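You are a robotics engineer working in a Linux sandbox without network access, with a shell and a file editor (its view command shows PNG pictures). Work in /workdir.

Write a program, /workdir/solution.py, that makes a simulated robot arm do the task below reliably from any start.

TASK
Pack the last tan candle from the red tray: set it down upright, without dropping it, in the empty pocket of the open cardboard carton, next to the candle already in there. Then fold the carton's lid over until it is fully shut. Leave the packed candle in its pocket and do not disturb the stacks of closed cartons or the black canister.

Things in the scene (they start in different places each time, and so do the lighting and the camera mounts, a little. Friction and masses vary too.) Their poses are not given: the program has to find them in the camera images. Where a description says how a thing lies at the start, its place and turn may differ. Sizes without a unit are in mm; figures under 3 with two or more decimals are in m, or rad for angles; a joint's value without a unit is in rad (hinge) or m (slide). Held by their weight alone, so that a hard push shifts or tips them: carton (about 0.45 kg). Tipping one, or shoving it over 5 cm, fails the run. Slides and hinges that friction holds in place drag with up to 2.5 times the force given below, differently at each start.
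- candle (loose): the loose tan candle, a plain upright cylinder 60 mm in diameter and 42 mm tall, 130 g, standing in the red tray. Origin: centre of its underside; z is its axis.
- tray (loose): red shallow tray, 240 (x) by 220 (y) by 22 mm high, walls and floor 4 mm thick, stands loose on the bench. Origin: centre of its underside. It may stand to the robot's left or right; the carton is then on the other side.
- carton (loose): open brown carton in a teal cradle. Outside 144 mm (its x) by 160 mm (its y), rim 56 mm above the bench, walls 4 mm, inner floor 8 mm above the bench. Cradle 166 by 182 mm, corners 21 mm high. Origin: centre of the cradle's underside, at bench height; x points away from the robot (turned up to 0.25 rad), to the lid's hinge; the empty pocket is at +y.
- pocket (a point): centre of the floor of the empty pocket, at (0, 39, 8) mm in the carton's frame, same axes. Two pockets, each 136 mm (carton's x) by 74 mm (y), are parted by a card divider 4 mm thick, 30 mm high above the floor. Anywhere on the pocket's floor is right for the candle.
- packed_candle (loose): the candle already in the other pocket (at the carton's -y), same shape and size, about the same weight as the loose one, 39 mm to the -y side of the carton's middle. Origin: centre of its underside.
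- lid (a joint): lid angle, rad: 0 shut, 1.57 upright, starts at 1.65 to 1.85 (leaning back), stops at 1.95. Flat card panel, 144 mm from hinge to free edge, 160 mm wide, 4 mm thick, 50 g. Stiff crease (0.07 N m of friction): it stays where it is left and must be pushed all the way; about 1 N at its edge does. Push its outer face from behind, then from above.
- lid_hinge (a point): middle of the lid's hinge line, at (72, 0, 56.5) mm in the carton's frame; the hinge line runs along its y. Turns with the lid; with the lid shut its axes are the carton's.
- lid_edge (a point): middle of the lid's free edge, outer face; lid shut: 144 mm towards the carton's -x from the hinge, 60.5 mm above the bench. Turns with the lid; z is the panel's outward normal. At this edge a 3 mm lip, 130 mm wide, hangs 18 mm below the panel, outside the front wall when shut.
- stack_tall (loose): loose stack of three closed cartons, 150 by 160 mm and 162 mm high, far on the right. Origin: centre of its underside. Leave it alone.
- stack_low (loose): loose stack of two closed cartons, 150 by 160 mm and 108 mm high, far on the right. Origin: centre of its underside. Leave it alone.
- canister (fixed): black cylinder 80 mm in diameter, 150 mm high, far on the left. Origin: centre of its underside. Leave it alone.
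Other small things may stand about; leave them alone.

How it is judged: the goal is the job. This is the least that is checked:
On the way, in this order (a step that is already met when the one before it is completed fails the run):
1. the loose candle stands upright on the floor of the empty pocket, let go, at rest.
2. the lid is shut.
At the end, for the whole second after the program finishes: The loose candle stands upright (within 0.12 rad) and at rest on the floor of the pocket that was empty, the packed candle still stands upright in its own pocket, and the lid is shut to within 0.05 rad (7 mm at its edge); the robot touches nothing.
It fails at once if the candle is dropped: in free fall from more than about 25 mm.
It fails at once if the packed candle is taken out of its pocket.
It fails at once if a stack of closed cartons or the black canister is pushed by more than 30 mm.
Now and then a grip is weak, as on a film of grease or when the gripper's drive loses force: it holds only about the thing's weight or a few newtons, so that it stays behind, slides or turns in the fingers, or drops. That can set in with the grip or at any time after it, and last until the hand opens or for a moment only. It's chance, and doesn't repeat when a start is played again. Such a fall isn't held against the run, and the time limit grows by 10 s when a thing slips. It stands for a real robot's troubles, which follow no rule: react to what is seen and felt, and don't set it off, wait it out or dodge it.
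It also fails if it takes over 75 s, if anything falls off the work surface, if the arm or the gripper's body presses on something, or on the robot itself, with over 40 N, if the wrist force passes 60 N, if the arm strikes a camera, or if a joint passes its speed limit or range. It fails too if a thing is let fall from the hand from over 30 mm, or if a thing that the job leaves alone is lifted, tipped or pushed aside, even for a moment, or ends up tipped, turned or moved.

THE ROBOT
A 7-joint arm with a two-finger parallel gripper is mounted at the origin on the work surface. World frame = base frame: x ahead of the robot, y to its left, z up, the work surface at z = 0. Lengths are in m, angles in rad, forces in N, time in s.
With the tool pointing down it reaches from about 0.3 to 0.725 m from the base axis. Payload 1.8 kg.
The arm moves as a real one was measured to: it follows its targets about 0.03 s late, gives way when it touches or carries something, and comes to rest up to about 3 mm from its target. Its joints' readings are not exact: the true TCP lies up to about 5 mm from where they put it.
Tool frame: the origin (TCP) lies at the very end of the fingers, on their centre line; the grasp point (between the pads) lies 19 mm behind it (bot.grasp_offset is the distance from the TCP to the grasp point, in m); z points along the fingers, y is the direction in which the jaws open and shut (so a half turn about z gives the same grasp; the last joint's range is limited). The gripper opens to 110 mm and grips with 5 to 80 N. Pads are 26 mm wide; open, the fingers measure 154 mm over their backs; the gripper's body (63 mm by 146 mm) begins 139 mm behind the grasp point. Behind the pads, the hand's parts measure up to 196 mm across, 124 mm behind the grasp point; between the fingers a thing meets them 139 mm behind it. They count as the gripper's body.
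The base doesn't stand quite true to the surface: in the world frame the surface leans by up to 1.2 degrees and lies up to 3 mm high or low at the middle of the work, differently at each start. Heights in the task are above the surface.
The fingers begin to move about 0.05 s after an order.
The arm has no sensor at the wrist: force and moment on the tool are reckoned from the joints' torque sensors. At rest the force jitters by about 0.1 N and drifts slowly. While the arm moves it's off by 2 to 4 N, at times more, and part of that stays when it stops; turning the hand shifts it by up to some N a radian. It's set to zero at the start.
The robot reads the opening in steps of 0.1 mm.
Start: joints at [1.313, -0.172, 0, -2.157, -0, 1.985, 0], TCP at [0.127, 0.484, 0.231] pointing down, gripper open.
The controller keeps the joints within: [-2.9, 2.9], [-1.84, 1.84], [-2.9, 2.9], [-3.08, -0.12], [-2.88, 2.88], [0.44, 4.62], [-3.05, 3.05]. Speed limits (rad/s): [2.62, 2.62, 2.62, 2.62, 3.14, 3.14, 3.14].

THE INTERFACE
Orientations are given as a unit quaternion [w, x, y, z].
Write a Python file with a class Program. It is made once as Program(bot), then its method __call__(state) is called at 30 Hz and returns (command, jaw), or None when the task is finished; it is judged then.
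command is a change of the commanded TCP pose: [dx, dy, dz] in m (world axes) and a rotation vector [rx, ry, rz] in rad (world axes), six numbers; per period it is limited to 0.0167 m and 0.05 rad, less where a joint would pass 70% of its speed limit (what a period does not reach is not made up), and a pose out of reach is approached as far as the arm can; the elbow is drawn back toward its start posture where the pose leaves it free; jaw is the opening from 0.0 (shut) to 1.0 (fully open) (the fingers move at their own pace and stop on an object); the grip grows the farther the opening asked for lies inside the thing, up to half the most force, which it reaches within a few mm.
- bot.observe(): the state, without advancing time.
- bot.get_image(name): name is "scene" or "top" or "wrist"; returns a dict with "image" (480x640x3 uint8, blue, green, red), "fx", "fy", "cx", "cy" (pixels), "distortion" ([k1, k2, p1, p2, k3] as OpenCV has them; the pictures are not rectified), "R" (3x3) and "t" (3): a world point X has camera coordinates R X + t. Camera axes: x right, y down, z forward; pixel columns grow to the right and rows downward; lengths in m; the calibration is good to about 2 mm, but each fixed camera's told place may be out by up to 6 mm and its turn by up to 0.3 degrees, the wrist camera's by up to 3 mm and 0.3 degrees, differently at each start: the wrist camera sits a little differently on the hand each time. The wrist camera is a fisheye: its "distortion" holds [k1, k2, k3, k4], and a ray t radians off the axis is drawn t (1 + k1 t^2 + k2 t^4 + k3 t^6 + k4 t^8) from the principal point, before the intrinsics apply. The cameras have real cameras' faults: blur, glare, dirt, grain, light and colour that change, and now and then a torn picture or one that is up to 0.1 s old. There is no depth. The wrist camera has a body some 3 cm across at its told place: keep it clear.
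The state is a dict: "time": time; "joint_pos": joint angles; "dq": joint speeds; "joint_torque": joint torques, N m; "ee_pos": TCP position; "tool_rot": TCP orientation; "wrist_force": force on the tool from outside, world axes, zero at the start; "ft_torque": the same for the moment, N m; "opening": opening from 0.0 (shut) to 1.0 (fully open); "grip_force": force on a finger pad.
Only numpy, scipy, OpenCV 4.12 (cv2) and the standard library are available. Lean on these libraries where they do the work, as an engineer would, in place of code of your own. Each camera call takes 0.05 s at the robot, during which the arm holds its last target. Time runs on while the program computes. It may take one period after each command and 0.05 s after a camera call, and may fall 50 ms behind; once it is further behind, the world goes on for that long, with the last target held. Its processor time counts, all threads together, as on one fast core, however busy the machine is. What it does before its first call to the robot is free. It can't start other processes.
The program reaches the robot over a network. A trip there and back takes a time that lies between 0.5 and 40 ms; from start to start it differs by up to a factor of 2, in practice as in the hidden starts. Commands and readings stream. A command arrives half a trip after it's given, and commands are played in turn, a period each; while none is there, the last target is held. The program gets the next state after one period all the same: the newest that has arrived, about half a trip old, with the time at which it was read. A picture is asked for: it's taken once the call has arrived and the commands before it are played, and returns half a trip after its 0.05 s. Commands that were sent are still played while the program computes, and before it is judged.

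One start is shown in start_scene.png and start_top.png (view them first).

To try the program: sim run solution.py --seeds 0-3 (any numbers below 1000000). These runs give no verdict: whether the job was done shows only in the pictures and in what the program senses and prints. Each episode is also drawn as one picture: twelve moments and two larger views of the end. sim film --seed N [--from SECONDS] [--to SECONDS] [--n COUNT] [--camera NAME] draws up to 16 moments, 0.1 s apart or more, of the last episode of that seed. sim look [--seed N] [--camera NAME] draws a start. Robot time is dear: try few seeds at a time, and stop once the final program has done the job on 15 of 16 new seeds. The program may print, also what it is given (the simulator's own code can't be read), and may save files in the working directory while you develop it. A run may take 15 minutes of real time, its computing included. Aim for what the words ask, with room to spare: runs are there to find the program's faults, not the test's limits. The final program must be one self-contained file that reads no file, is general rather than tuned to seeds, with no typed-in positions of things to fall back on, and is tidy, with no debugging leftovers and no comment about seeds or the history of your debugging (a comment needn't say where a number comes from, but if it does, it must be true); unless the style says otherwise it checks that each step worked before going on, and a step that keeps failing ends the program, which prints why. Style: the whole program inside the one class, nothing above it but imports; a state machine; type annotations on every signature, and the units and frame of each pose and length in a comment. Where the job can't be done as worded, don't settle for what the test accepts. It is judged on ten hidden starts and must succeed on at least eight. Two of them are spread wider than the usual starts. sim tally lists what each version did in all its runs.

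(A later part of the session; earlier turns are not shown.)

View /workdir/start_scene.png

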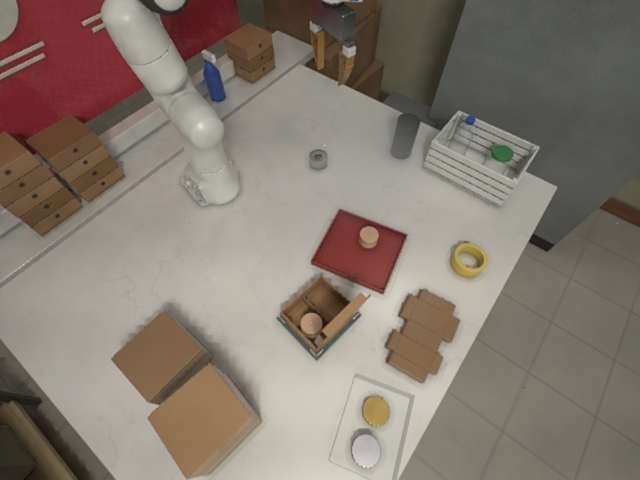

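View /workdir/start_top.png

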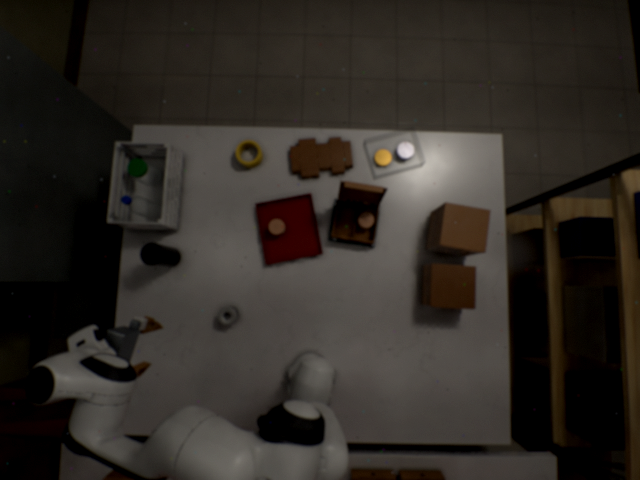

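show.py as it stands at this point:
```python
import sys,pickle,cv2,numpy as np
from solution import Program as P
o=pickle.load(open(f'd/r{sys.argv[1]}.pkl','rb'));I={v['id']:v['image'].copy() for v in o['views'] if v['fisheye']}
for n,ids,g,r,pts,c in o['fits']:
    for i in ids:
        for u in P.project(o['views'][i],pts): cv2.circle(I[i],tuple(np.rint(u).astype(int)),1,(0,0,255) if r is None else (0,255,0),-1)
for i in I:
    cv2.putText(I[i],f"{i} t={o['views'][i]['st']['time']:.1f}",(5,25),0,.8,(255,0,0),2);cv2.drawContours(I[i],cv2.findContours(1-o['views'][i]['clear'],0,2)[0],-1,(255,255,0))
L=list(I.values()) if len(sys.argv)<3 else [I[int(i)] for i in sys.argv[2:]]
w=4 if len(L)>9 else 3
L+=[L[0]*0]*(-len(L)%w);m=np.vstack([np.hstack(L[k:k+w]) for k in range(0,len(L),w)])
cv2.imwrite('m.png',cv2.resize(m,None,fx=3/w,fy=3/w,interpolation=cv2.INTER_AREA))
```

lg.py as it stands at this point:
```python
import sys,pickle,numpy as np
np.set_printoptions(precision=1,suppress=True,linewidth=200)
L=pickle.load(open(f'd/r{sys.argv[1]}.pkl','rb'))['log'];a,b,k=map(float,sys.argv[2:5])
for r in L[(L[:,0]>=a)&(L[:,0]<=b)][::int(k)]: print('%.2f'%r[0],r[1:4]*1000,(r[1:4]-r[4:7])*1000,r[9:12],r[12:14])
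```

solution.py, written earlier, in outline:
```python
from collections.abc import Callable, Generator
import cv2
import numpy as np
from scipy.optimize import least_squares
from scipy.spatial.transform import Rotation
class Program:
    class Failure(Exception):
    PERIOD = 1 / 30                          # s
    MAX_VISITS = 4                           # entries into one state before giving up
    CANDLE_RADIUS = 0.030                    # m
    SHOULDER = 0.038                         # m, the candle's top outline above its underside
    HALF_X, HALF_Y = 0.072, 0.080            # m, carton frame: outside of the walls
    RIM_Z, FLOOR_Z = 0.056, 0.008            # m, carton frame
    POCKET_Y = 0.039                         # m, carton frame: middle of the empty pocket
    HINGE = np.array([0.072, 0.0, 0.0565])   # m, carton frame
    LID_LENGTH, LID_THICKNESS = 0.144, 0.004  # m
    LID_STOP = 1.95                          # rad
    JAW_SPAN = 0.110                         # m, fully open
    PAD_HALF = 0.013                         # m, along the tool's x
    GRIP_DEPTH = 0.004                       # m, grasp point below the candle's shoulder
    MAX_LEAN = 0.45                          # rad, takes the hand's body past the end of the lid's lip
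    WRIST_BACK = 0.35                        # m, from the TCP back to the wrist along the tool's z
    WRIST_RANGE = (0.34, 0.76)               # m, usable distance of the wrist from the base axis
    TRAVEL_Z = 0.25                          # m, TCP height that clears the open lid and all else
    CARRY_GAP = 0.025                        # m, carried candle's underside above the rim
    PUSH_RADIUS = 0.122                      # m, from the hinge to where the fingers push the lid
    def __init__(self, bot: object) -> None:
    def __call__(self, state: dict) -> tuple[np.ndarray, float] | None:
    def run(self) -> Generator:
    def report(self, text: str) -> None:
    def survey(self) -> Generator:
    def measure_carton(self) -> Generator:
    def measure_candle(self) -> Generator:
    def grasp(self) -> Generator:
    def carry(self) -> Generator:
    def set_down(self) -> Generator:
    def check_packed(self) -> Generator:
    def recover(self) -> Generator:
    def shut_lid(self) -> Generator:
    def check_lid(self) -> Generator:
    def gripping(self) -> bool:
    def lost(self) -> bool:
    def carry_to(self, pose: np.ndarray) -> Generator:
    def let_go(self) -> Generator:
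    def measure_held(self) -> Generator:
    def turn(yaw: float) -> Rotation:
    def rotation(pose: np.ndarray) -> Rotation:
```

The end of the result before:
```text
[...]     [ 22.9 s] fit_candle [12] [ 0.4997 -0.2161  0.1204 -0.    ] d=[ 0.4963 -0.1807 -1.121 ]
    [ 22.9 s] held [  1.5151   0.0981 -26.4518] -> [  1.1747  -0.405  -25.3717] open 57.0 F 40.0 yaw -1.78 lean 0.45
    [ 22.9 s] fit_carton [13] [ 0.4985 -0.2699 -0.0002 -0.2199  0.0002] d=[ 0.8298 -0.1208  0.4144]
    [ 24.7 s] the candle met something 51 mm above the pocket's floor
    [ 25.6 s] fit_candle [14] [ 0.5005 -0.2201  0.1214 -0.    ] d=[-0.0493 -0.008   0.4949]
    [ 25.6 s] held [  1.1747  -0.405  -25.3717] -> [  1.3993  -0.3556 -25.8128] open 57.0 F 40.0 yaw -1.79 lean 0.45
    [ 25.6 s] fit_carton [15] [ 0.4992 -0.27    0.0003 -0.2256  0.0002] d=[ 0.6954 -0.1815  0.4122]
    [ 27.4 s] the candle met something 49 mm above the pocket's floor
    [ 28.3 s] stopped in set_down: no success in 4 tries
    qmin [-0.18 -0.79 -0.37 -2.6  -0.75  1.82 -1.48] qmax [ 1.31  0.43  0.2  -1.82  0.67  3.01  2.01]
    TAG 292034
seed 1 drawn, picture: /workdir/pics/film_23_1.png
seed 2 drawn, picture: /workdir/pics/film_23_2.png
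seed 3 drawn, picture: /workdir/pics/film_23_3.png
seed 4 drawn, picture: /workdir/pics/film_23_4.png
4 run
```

```bash
cd /workdir; python3 show.py 3 8 11 12; cp m.png a.png; python3 show.py 4 7 9 15; python3 -c "
import cv2,numpy as np;cv2.imwrite('m.png',np.vstack([cv2.imread('a.png'),cv2.imread('m.png')]))"; python3 lg.py 3 25.3 29.2 4; echo; python3 lg.py 4 14 19.4 8; sim film --seed 3 --from 25.5 --to 29.5 --n 12
```

View /workdir/m.png

```text
25.30 [673.4 145.1 228.1] [-2.   0.3  8.4] [-0.1 -0.8 -0.8] [0.4 0. ]
25.43 [673.4 145.4 216.9] [-1.9  0.6 12.9] [-0.5 -1.5 -0.2] [0.4 0. ]
25.57 [673.5 145.2 197.7] [-1.8  0.4  9.7] [ 0.  -1.3 -3. ] [0.4 0. ]
25.70 [673.8 145.3 181.8] [-1.5  0.5  7.6] [ 0.1 -3.1 -0.8] [0.4 0. ]
25.83 [673.6 145.3 170.2] [-1.7  0.5  0.6] [ 0.7 -2.2 -2.2] [0.4 0. ]
25.97 [674.1 145.4 167.8] [-1.2  0.5 -1.7] [ 0.9 -2.1 -1.8] [0.4 0. ]
26.10 [674.5 145.5 169.3] [-0.8  0.7 -0.1] [ 0.3 -1.9 -1.6] [0.4 0. ]
26.23 [674.5 145.5 169.3] [ 1.8  0.8 -0.5] [ 0.3 -1.7 -1.9] [0.4 0. ]
26.37 [670.6 145.2 169.1] [11.5  1.2 -2.5] [ 2.2 -1.6 -2. ] [0.4 0. ]
26.50 [654.3 144.5 171.9] [13.6  1.4 -2. ] [ 1.1 -0.6 -2.7] [0.4 0. ]
26.63 [633.4 143.4 176.9] [11.2  1.2  0.5] [ 0.5 -1.5 -1.3] [0.4 0. ]
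26.77 [616.6 142.7 178.7] [12.9  1.4  0.2] [ 1.9 -2.6 -1.7] [0.4 0.7]
26.90 [598.3 141.7 179.6] [13.2  1.3  1.2] [ 2.3 -2.9 -1.6] [0.4 0.6]
27.03 [579.2 140.7 179.2] [12.4  1.2  4. ] [ 1.6 -1.2 -1. ] [0.4 0.5]
27.17 [560.6 139.8 175.1] [11.4  1.1  5.8] [ 1.4 -3.4 -1.4] [0.4 0.5]
27.30 [543.3 138.9 167.5] [10.6  1.   6.7] [ 0.1 -2.9 -1.9] [0.4 0.5]
27.43 [527.1 138.  158.2] [9.4 1.  8.3] [-0.5 -2.5 -2.6] [0.4 0.5]
27.57 [512.3 137.2 146.4] [7.8 0.8 9.6] [ 0.3 -1.3 -2.4] [0.4 0.4]
27.70 [499.7 136.5 132.3] [ 6.2  0.6 10.5] [ 1.2 -3.6 -1.7] [0.4 0.4]
27.83 [489.3 135.9 116.6] [ 4.5  0.4 11.2] [ 0.7 -3.9 -0.9] [0.4 0.4]
27.97 [480.9 135.3 100.5] [ 2.   0.1 12.3] [ 0.4 -3.2 -0.1] [0.4 0.5]
28.10 [475.4 134.9  83.7] [-0.8 -0.2  6.6] [-1.  -2.1 -2. ] [0.4 0.4]
28.23 [474.6 135.   73.8] [-1.3 -0.1 -2. ] [ 0.1 -2.8 -2.8] [0.4 0.1]
28.37 [475.5 135.2  75.1] [-0.4  0.2 -0.7] [ 0.3 -2.6 -1.4] [0.4 0. ]
28.50 [475.6 135.3  75.8] [-0.4  0.2  0.1] [ 0.3 -2.3 -1.9] [0.4 0. ]
28.63 [475.4 135.3  75.8] [-0.5  0.2  0.9] [ 0.5 -2.3 -2. ] [0.4 0. ]
28.77 [475.1 135.2  75.4] [-0.8  0.1  2.3] [ 0.6 -1.9 -1.6] [0.4 0. ]
28.90 [474.6 135.1  73.5] [-1.3  0.   2.5] [ 1.3 -1.7 -1.9] [0.4 0.1]
29.03 [474.6 135.1  71.2] [-1.3  0.   2.2] [ 1.3 -2.2 -1.5] [0.4 0.1]
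29.17 [474.7 135.1  69.4] [-1.2  0.1  2.3] [ 1.  -1.3 -1.5] [0.4 0.2]

14.08 [624.8 247.   95.9] [-0.8  0.6 -1.1] [ 2.2  1.2 -2.2] [57. 40.]
14.35 [624.7 232.7  95.6] [ 9.  13.7 -1.4] [ 2.6  3.1 -2.5] [57. 40.]
14.62 [605.8 192.1  96.9] [ 4.7 13.8 -0.1] [ 0.9  3.  -0.9] [57. 40.]
14.88 [591.9 151.6  95.5] [ 5.4 13.9 -1.4] [ 1.   3.1 -2.8] [57. 40.]
15.15 [580.6 122.2  95.5] [ 8.7 25.1 -1.5] [ 1.6  2.2 -3. ] [57. 40.]
15.42 [569.6  92.5  94.9] [12.3 36.1 -2.1] [ 1.2  4.9 -0.6] [57. 40.]
15.68 [553.6  51.1  95.1] [10.9 35.3 -1.9] [ 1.2  4.  -1.4] [57. 40.]
15.95 [539.1  10.5  95.2] [11.  35.3 -1.8] [ 2.8  5.5 -3.4] [57. 40.]
16.22 [524.3 -30.8  96.5] [10.8 34.6 -0.4] [ 1.9  5.5 -3.5] [57. 40.]
16.48 [510.  -70.9  96.4] [11.1 35.2 -0.6] [4.4 5.7 0.1] [57. 40.]
16.75 [ 497.  -118.6   96.5] [14.9 52.6 -0.5] [ 6.8  7.1 -2.7] [57. 40.]
17.02 [ 481.8 -209.3   97.4] [-7.9 28.   0.4] [ 1.8  0.4 -2.1] [57. 40.]
17.28 [ 511.3 -215.5   94.2] [13.  24.6 -2.8] [ 6.6  5.3 -3.5] [57. 40.]
17.55 [ 506.7 -217.8   97.1] [ 8.4 22.4  0.1] [ 6.2  4.3 -2.2] [57. 40.]
18.28 [ 506.6 -216.9   96.5] [ 8.4 23.4 -0.4] [ 6.5  4.5 -2.3] [57. 40.]
18.55 [ 506.4 -217.1   96.3] [ 8.2 23.3 -0.6] [ 6.7  4.  -2.3] [57. 40.]
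18.82 [ 503.5 -220.7   96.7] [ 5.3 19.7 -0.2] [ 5.7  4.9 -2.1] [57. 40.]
19.08 [ 501.8 -220.7   94.3] [ 3.6 19.7  9.3] [ 5.3  4.  -0.9] [57. 40.]
19.35 [ 502.4 -222.7   74. ] [ 4.2 17.7  4.8] [3.5 5.4 8.6] [57. 40.]
picture: /workdir/pics/part_1_3.png
```

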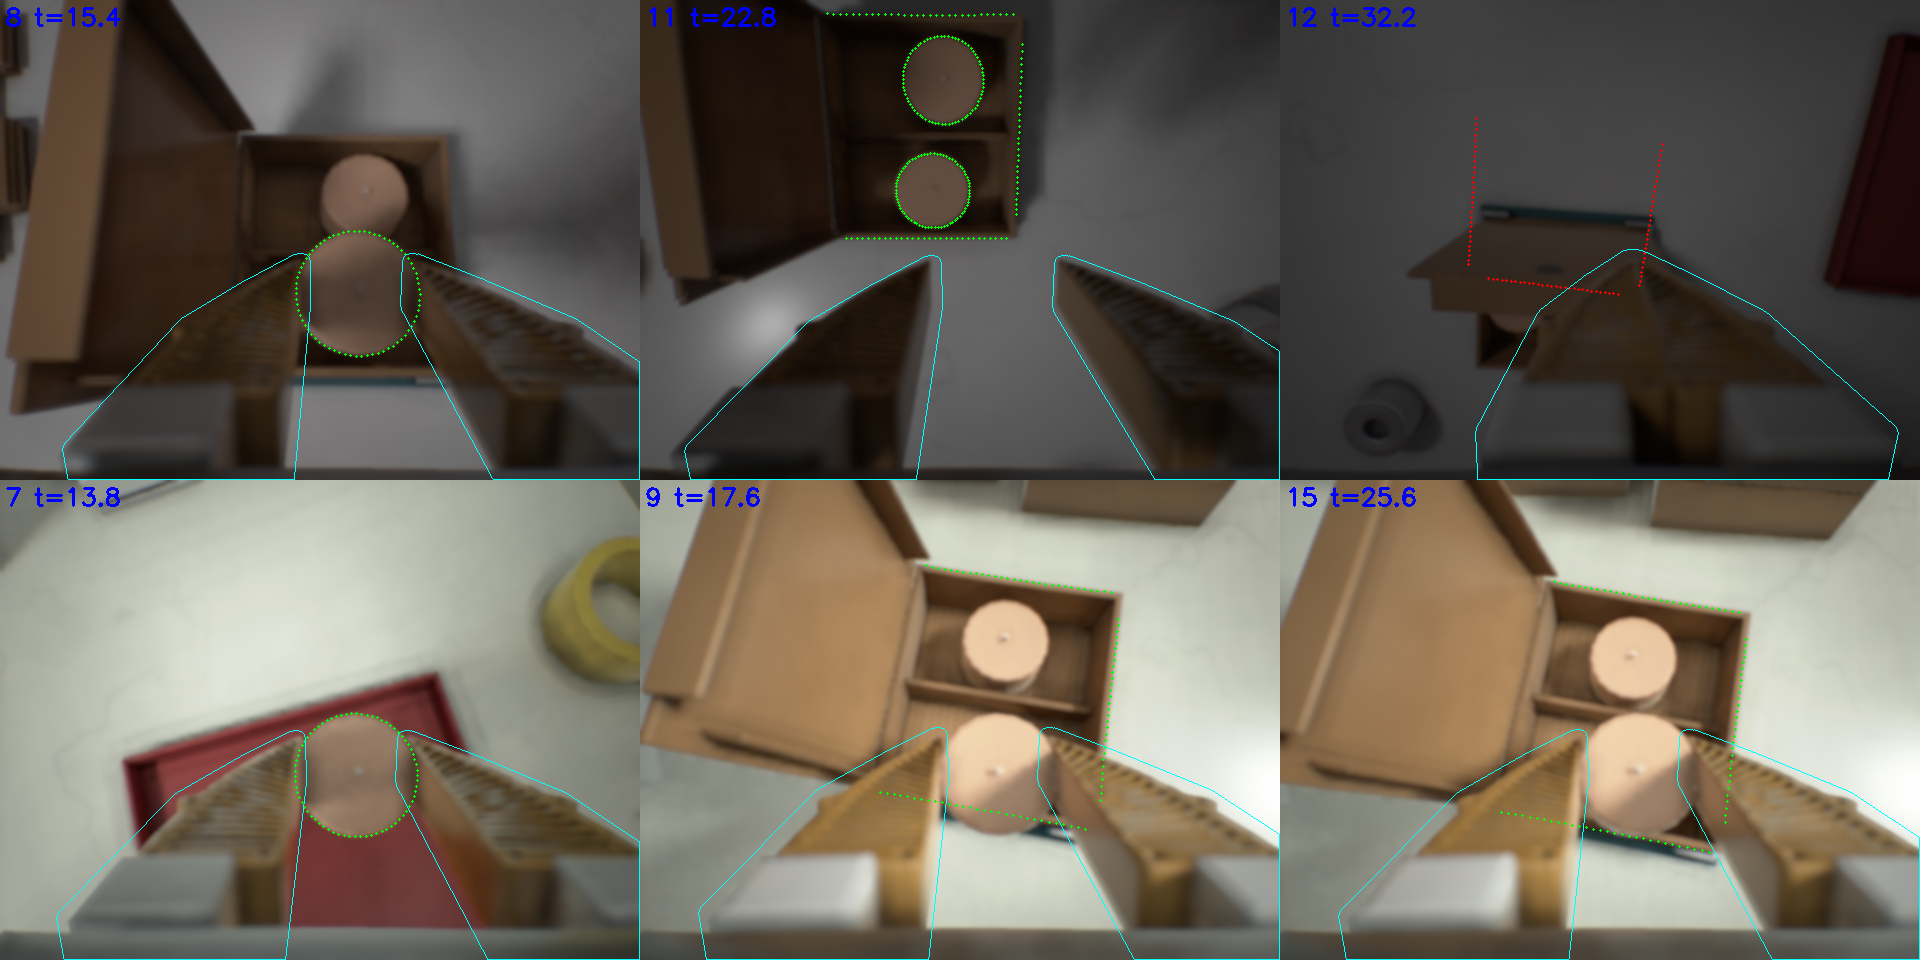

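View /workdir/pics/part_1_3.png

```bash
cd /workdir; python3 lg.py 3 29.2 32.3 3; python3 -c "
import pickle,numpy as np
L=pickle.load(open('d/r4.pkl','rb'))['log'];m=(L[:,0]>14)&(L[:,0]<17.5);print(L[m][::5][:,[0,14,15,16,17,18,19,20]].round(2))";  sim film --seed 3 --from 29.5 --to 32.5 --n 12
```

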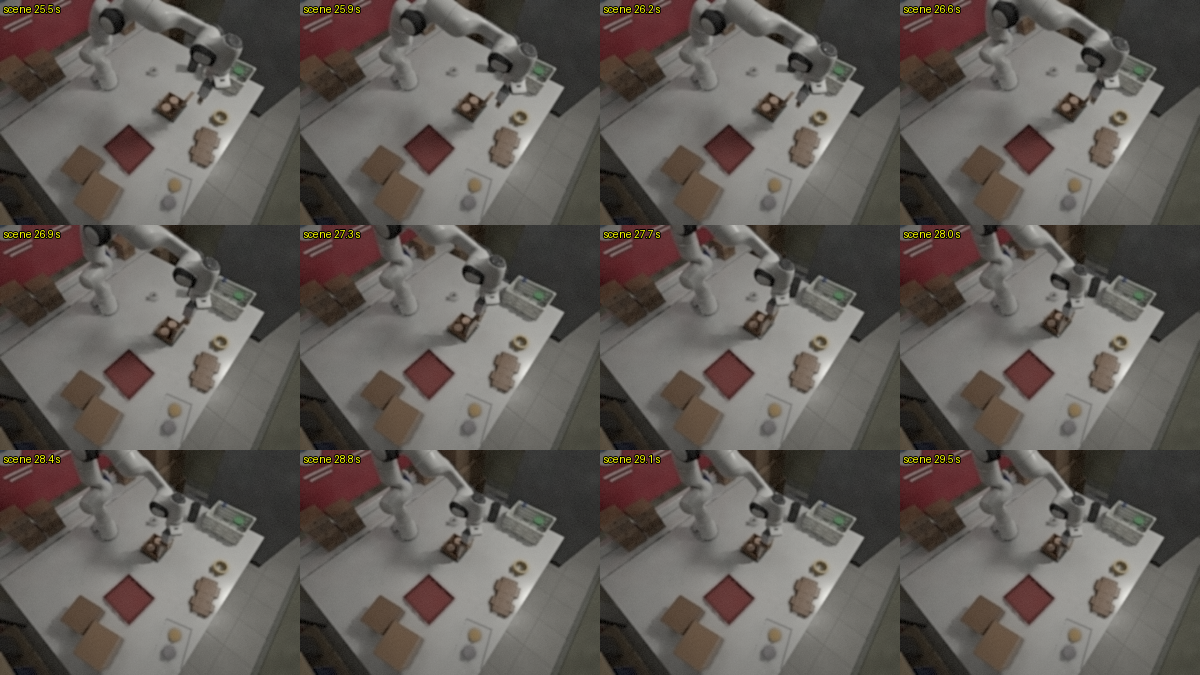

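```text
29.20 [474.7 135.1  68.9] [-1.2  0.1  2.4] [ 0.9 -1.5 -1.6] [0.4 0.2]
29.30 [474.8 135.1  67.5] [-1.2  0.1  2.5] [ 0.2 -1.6 -1.3] [0.4 0.2]
29.40 [474.8 135.1  65.9] [-1.1  0.1  2.4] [ 0.6 -1.6 -0.7] [0.4 0.3]
29.50 [474.8 135.1  64.4] [-1.1  0.1  2.4] [ 1.2 -1.4 -1.1] [0.4 0.3]
29.60 [474.8 135.2  62.9] [-1.2  0.1  2.4] [ 1.5 -1.4 -0.9] [0.4 0.3]
29.70 [474.8 135.2  61.4] [-1.2  0.1  2.4] [ 1.8 -1.2 -0.5] [0.4 0.2]
29.80 [474.7 135.2  59.9] [-1.2  0.1  2.4] [ 1.3 -1.1 -0.3] [0.4 0.2]
29.90 [474.6 135.2  58.4] [-1.3  0.1  2.3] [ 1.3 -1.3  0. ] [0.4 0.2]
30.00 [474.5 135.2  56.8] [-1.4  0.1  2.3] [ 1.3 -1.3 -0.2] [0.4 0. ]
30.10 [474.5 135.2  55.3] [-1.4  0.2  2.3] [ 1.1 -1.6  0.3] [0.4 0. ]
30.20 [474.3 135.2  53.7] [-1.6  0.1  2.2] [ 0.7 -1.6  0.1] [0.4 0. ]
30.30 [474.3 135.2  52.2] [-1.6  0.2  2.2] [ 0.9 -1.9 -0.3] [0.4 0. ]
30.40 [474.4 135.2  50.8] [-1.6  0.2  2.2] [ 1.  -1.9 -0.6] [0.4 0. ]
30.50 [474.3 135.2  49.3] [-1.6  0.2  2.2] [ 0.7 -2.2 -1.3] [0.4 0. ]
30.60 [474.4 135.2  47.8] [-1.6  0.2  1.7] [ 0.5 -1.9 -1.4] [0.4 0. ]
30.70 [474.4 135.3  46.7] [-1.5  0.2  0.9] [ 0.4 -1.9 -1.3] [0.4 0. ]
30.80 [474.4 135.3  46.4] [-1.5  0.2  0.4] [ 0.4 -1.6 -0.9] [0.4 0. ]
30.90 [474.5 135.3  46.4] [-1.4  0.3 -6. ] [ 0.4 -1.7 -1.1] [0.4 0. ]
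31.00 [475.8 135.7  49.8] [ -0.1   0.6 -21. ] [ 0.4 -1.4 -4.4] [0.4 0. ]
31.10 [477.  136.   67.4] [  1.1   1.  -16.6] [ 1.1 -1.8 -4. ] [0.4 0. ]
31.20 [476.6 135.9  90.2] [0.7 0.8 4.4] [ 0.3 -1.7  3.6] [0.4 0. ]
31.30 [474.4 135.3  93.6] [-0.9  1.5  5.2] [-0.3 -2.1  0.4] [0.4 0. ]
31.40 [473.3 134.4  87.1] [  2.1   8.1 -16.6] [ 0.6 -0.4 -5. ] [0.4 0.2]
31.50 [473.7 129.2  97. ] [  9.7  16.6 -34.7] [ 2.6  0.8 -7.9] [0.4 0.6]
31.60 [468.3 114.4 131.4] [ 12.2  16.7 -31. ] [ 1.9 -0.9 -2.9] [0.4 0.6]
31.70 [457.   95.7 171.4] [  8.7  12.6 -20.8] [ 1.1 -2.   0.2] [0.4 0.6]
31.80 [446.3  81.1 200.4] [  3.5   8.3 -13. ] [-1.2 -3.3 -0.4] [0.4 0.1]
31.90 [440.6  71.7 218.7] [-0.5  2.  -1.1] [ 0.1 -2.3 -0.4] [0.4 0. ]
32.00 [439.7  69.1 224.2] [-1.4 -0.4  4.2] [ 1.6 -1.3 -1. ] [0.4 0. ]
32.10 [438.7  69.8 220.5] [-2.4  0.2  0.5] [ 0.3 -0.9 -3.3] [0.4 0. ]
32.20 [439.7  70.4 218.9] [-1.4  0.6 -1.1] [ 0.9 -0.8 -3.4] [0.4 0. ]
[[ 1.408e+01  9.000e-02  2.800e-01  1.800e-01 -2.080e+00  5.800e-01
   2.560e+00 -1.370e+00]
 [ 1.425e+01  9.000e-02  2.800e-01  1.700e-01 -2.080e+00  5.800e-01
   2.570e+00 -1.340e+00]
 [ 1.442e+01  1.100e-01  2.200e-01  1.600e-01 -2.180e+00  6.100e-01
   2.670e+00 -1.220e+00]
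 [ 1.458e+01  1.400e-01  1.400e-01  1.300e-01 -2.310e+00  6.100e-01
   2.790e+00 -1.040e+00]
 [ 1.475e+01  1.800e-01  9.000e-02  1.000e-01 -2.410e+00  5.500e-01
   2.900e+00 -8.000e-01]
 [ 1.492e+01  2.200e-01  5.000e-02  4.000e-02 -2.490e+00  3.600e-01
   2.980e+00 -4.600e-01]
 [ 1.508e+01  2.400e-01  2.000e-02 -1.000e-02 -2.550e+00  8.000e-02
   3.010e+00 -9.000e-02]
 [ 1.525e+01  2.300e-01 -0.000e+00 -5.000e-02 -2.570e+00 -2.100e-01
   3.010e+00  2.800e-01]
 [ 1.542e+01  1.900e-01 -3.000e-02 -5.000e-02 -2.580e+00 -4.700e-01
   2.970e+00  6.500e-01]
 [ 1.558e+01  1.500e-01 -5.000e-02 -4.000e-02 -2.570e+00 -6.600e-01
   2.890e+00  9.900e-01]
 [ 1.575e+01  1.300e-01 -7.000e-02 -1.000e-02 -2.560e+00 -7.400e-01
   2.790e+00  1.240e+00]
 [ 1.592e+01  1.200e-01 -7.000e-02  0.000e+00 -2.540e+00 -7.500e-01
   2.690e+00  1.430e+00]
 [ 1.608e+01  1.100e-01 -7.000e-02  1.000e-02 -2.520e+00 -7.500e-01
   2.590e+00  1.600e+00]
 [ 1.625e+01  1.000e-01 -5.000e-02  1.000e-02 -2.480e+00 -7.100e-01
   2.490e+00  1.730e+00]
 [ 1.642e+01  8.000e-02 -2.000e-02  1.000e-02 -2.430e+00 -6.700e-01
   2.400e+00  1.860e+00]
 [ 1.658e+01  7.000e-02  1.000e-02 -1.000e-02 -2.370e+00 -6.300e-01
   2.310e+00  1.970e+00]
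 [ 1.675e+01  4.000e-02  4.000e-02 -4.000e-02 -2.340e+00 -6.000e-01
   2.270e+00  2.010e+00]
 [ 1.692e+01 -3.000e-02  2.000e-02 -9.000e-02 -2.360e+00 -6.300e-01
   2.320e+00  1.930e+00]
 [ 1.708e+01 -8.000e-02  4.000e-02 -1.300e-01 -2.350e+00 -6.400e-01
   2.370e+00  1.860e+00]
 [ 1.725e+01 -8.000e-02  1.000e-01 -1.200e-01 -2.280e+00 -6.300e-01
   2.360e+00  1.860e+00]
 [ 1.742e+01 -8.000e-02  9.000e-02 -1.200e-01 -2.290e+00 -6.300e-01
   2.350e+00  1.860e+00]]
picture: /workdir/pics/part_2_3.png
```

```bash
cd /workdir; cat > lidf.py <<'E'
import pickle,numpy as np,sys
from solution import Program as P
np.set_printoptions(precision=2,suppress=True,linewidth=220)
for s in sys.argv[1:]:
    o=pickle.load(open(f'd/r{s}.pkl','rb'));L=o['log'];p=P.__new__(P);p.carton=o['fits'][-1][5]
    m=np.flatnonzero((L[:,12]<2)&(L[:,13]>0)&(L[:,0]<31));m=np.arange(m[0]-1,m[-1])
    m=np.r_[m[:14],m[14::5]];c=p.to_carton(L[m,1:4])*1000
    print(s,' '.join('(%d,%d %.2f)'%(a[0]-13-72,a[2]-56.5,f) for a,f in zip(c,L[m,13])))
E
python3 lidf.py 0 1 2 3; sim film --seed 3 --from 26.5 --to 28 --n 12 --camera wrist
```

View /workdir/pics/part_3_3.png

```text
0 (33,121 0.00) (28,121 0.58) (24,122 0.61) (21,122 0.60) (17,123 0.58) (12,123 0.56) (7,123 0.54) (2,124 0.57) (-1,124 0.58) (-6,124 0.58) (-11,123 0.57) (-16,123 0.57) (-20,122 0.57) (-25,121 0.57) (-29,120 0.56) (-52,112 0.55) (-72,99 0.53) (-90,83 0.51) (-104,64 0.50) (-115,44 0.47) (-121,23 0.45) (-121,18 0.05) (-120,19 0.00) (-120,19 0.00) (-120,18 0.00) (-121,16 0.40) (-121,13 0.40) (-121,11 0.40) (-121,8 0.40) (-121,6 0.42) (-121,3 0.45) (-121,2 2.29) (-121,2 3.85)
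1 (28,120 0.00) (24,121 0.48) (20,121 0.44) (16,121 0.43) (12,122 0.42) (7,122 0.41) (2,122 0.40) (-2,122 0.45) (-7,122 0.45) (-11,122 0.44) (-16,122 0.44) (-21,121 0.44) (-25,120 0.44) (-30,119 0.43) (-34,118 0.43) (-56,108 0.41) (-76,95 0.39) (-93,79 0.38) (-106,60 0.36) (-117,39 0.35) (-121,20 0.30) (-120,17 0.00) (-119,18 0.00) (-119,18 0.00) (-121,17 0.00) (-121,15 0.27) (-121,12 0.27) (-121,10 0.27) (-121,7 0.27) (-121,5 0.27) (-121,2 0.27) (-121,0 2.41) (-121,0 3.45)
2 (38,119 0.00) (34,120 0.53) (29,121 0.60) (25,121 0.58) (21,121 0.57) (17,121 0.55) (12,122 0.54) (7,122 0.51) (3,122 0.48) (-1,122 0.53) (-6,122 0.59) (-10,122 0.60) (-15,121 0.57) (-19,121 0.57) (-24,120 0.57) (-47,113 0.54) (-67,102 0.52) (-86,87 0.50) (-101,68 0.48) (-112,48 0.45) (-120,27 0.44) (-121,16 0.32) (-120,19 0.00) (-120,19 0.00) (-120,18 0.00) (-121,16 0.37) (-121,13 0.38) (-122,11 0.39) (-121,8 0.39) (-122,6 0.40) (-122,3 1.56) (-122,3 2.75)
3 (32,120 0.00) (27,120 0.61) (23,121 0.67) (20,121 0.66) (16,121 0.65) (11,121 0.64) (6,122 0.60) (1,122 0.57) (-3,122 0.57) (-7,122 0.58) (-12,122 0.58) (-17,121 0.48) (-21,121 0.47) (-26,120 0.48) (-31,119 0.47) (-53,110 0.46) (-73,98 0.45) (-90,82 0.44) (-104,63 0.44) (-115,43 0.53) (-121,22 0.33) (-121,16 0.00) (-120,18 0.00) (-121,18 0.00) (-121,17 0.00) (-122,15 0.16) (-121,12 0.23) (-121,10 0.25) (-121,7 0.26) (-121,5 0.25) (-121,2 0.24) (-121,0 0.11) (-122,-2 0.00)
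picture: /workdir/pics/part_3_3.png
```

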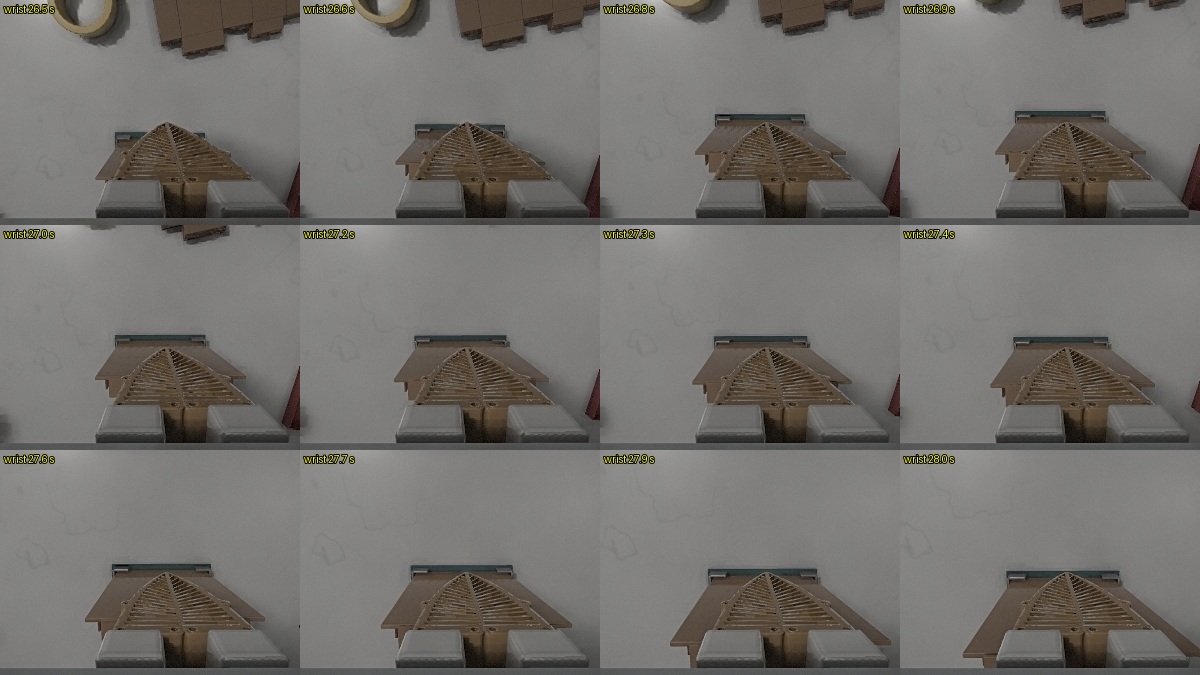

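```bash
cd /workdir; cat > an.py <<'E'
import pickle,numpy as np,sys
from solution import Program as P
np.set_printoptions(precision=1,suppress=True,linewidth=220)
for s in sys.argv[1:]:
    o=pickle.load(open(f'd/r{s}.pkl','rb'));p=P.__new__(P);p.carton=o['fits'][1][3][:4]
    pts,n=p.rim_edges();W=p.from_carton(pts);N=p.turn(p.carton[3]).apply(n);print('seed',s)
    for i in (2,3,4,8,9,10,11):
        v=p.balanced(o['views'][i]);ix,seen,_=p.find_edges(v,W,N,.007,p.card_edge);c=p.to_carton(seen)*1000
        g=p.search_candle(v,p.from_carton([0,-.039,.046]),.03)
        print(i,'eye',p.to_carton(-v['R'].T@v['t'])*1000,'front %.1f  -y %.1f  +y %.1f'%(np.median(c[ix<30,0]),np.median(c[(ix>=30)&(ix<60),1]),np.median(c[ix>=60,1])),(ix>=60).sum(),None if g is None else p.to_carton(g)*1000)
E
python3 -W ignore an.py 0 1 2 3 4
```

```text
seed 0
2 eye [-25.7  -4.7 470.3] front -72.2  -y -81.0  +y 79.8 30 [ 16.7 -38.   46. ]
3 eye [-25.1 -18.6 389.5] front -71.8  -y -79.8  +y 80.2 21 [ 17.8 -36.2  46. ]
4 eye [-25.6  51.5 390.3] front -72.2  -y nan  +y 81.8 30 [ 15.7 -33.6  46. ]
8 eye [ 12.7  61.6 329.3] front -72.2  -y -75.4  +y 83.4 17 [ 16.  -35.1  46. ]
9 eye [ 12.6  61.  329.3] front -72.4  -y -76.4  +y 82.4 17 [ 14.6 -35.5  46. ]
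10 eye [-26.   57.4 390.8] front -72.2  -y nan  +y 81.2 30 [ 16.7 -38.   46. ]
11 eye [-25.4   1.6 391.2] front -72.5  -y -81.4  +y 78.8 30 [ 16.7 -38.   46. ]
seed 1
2 eye [-39.7   9.  469. ] front -70.7  -y -80.2  +y 79.8 30 [-18.2 -37.8  46. ]
3 eye [-23.9 -19.  389.4] front -72.3  -y -80.0  +y 79.6 21 [-19.7 -37.5  46. ]
4 eye [-22.5  51.9 389.3] front -72.4  -y nan  +y 81.4 30 [-20.8 -35.7  46. ]
8 eye [ 13.   59.1 328.6] front -71.6  -y -75.2  +y 82.6 16 [-20.8 -35.7  46. ]
9 eye [ 12.9  60.  328.6] front -71.6  -y -74.8  +y 82.7 16 [-20.8 -35.7  46. ]
10 eye [-24.9  60.  389.1] front -72.0  -y nan  +y 81.6 30 [-20.8 -35.7  46. ]
11 eye [-25.    4.4 389.4] front -71.8  -y -80.6  +y 78.8 30 [-19.7 -37.5  46. ]
seed 2
2 eye [-28.4  -2.1 475.2] front -73.0  -y -80.8  +y 79.6 30 [  5.9 -37.8  46. ]
3 eye [-25.7 -18.7 393.6] front -71.6  -y -79.8  +y 80.4 21 [  7.3 -37.5  46. ]
4 eye [-25.   52.7 394.7] front -72.0  -y nan  +y 82.8 30 [  5.3 -34.8  46. ]
8 eye [ 12.6  61.7 327.9] front -70.6  -y -75.1  +y 83.0 17 [  5.9 -37.8  46. ]
9 eye [ 12.5  60.9 327.9] front -71.0  -y -76.0  +y 82.6 17 [  5.9 -37.8  46. ]
10 eye [-25.2  57.5 394.8] front -72.0  -y nan  +y 81.4 30 [  5.3 -34.8  46. ]
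11 eye [-25.8   1.5 395.3] front -71.8  -y -81.8  +y 78.9 30 [  6.2 -39.2  46. ]
seed 3
2 eye [-41.2  -2.6 471. ] front -72.2  -y -80.2  +y 80.2 30 [-13.5 -38.3  46. ]
3 eye [-24.9 -18.8 390.9] front -71.4  -y -80.2  +y 80.0 21 [-15.1 -39.8  46. ]
4 eye [-25.   52.1 391.6] front -73.0  -y nan  +y 81.6 30 [-16.5 -38.2  46. ]
8 eye [ 14.5  59.2 328.1] front -72.2  -y -76.8  +y 82.6 17 [-18.  -38.1  46. ]
9 eye [ 14.   60.3 328. ] front -72.6  -y -76.6  +y 82.6 17 [-18.  -38.1  46. ]
10 eye [-26.1  58.7 391. ] front -72.6  -y nan  +y 81.4 30 [-15.1 -39.8  46. ]
11 eye [-26.4   2.9 390.8] front -71.2  -y -81.2  +y 79.2 30 [-13.6 -39.8  46. ]
seed 4
2 eye [-41.    0.1 472.7] front -72.4  -y -80.6  +y 80.4 30 [  2.9 -38.4  46. ]
3 eye [-25.2 -18.1 391.3] front -72.0  -y -80.0  +y 79.9 20 [  2.6 -36.9  46. ]
4 eye [-25.1  52.9 392.8] front -72.2  -y nan  +y 82.2 30 [  1.5 -38.7  46. ]
8 eye [ 11.7  87.4 328.6] front -72.4  -y -78.5  +y 82.6 6 [  1.2 -37.2  46. ]
9 eye [ 11.6  87.2 328.6] front -72.4  -y -78.6  +y 83.6 5 [  1.2 -37.2  46. ]
10 eye [  8.3  82.2 329.1] front -72.0  -y -78.8  +y 83.2 8 [  1.5 -38.7  46. ]
11 eye [  8.3  82.2 329.1] front -72.0  -y -78.8  +y 83.2 9 [  1.5 -38.7  46. ]
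```

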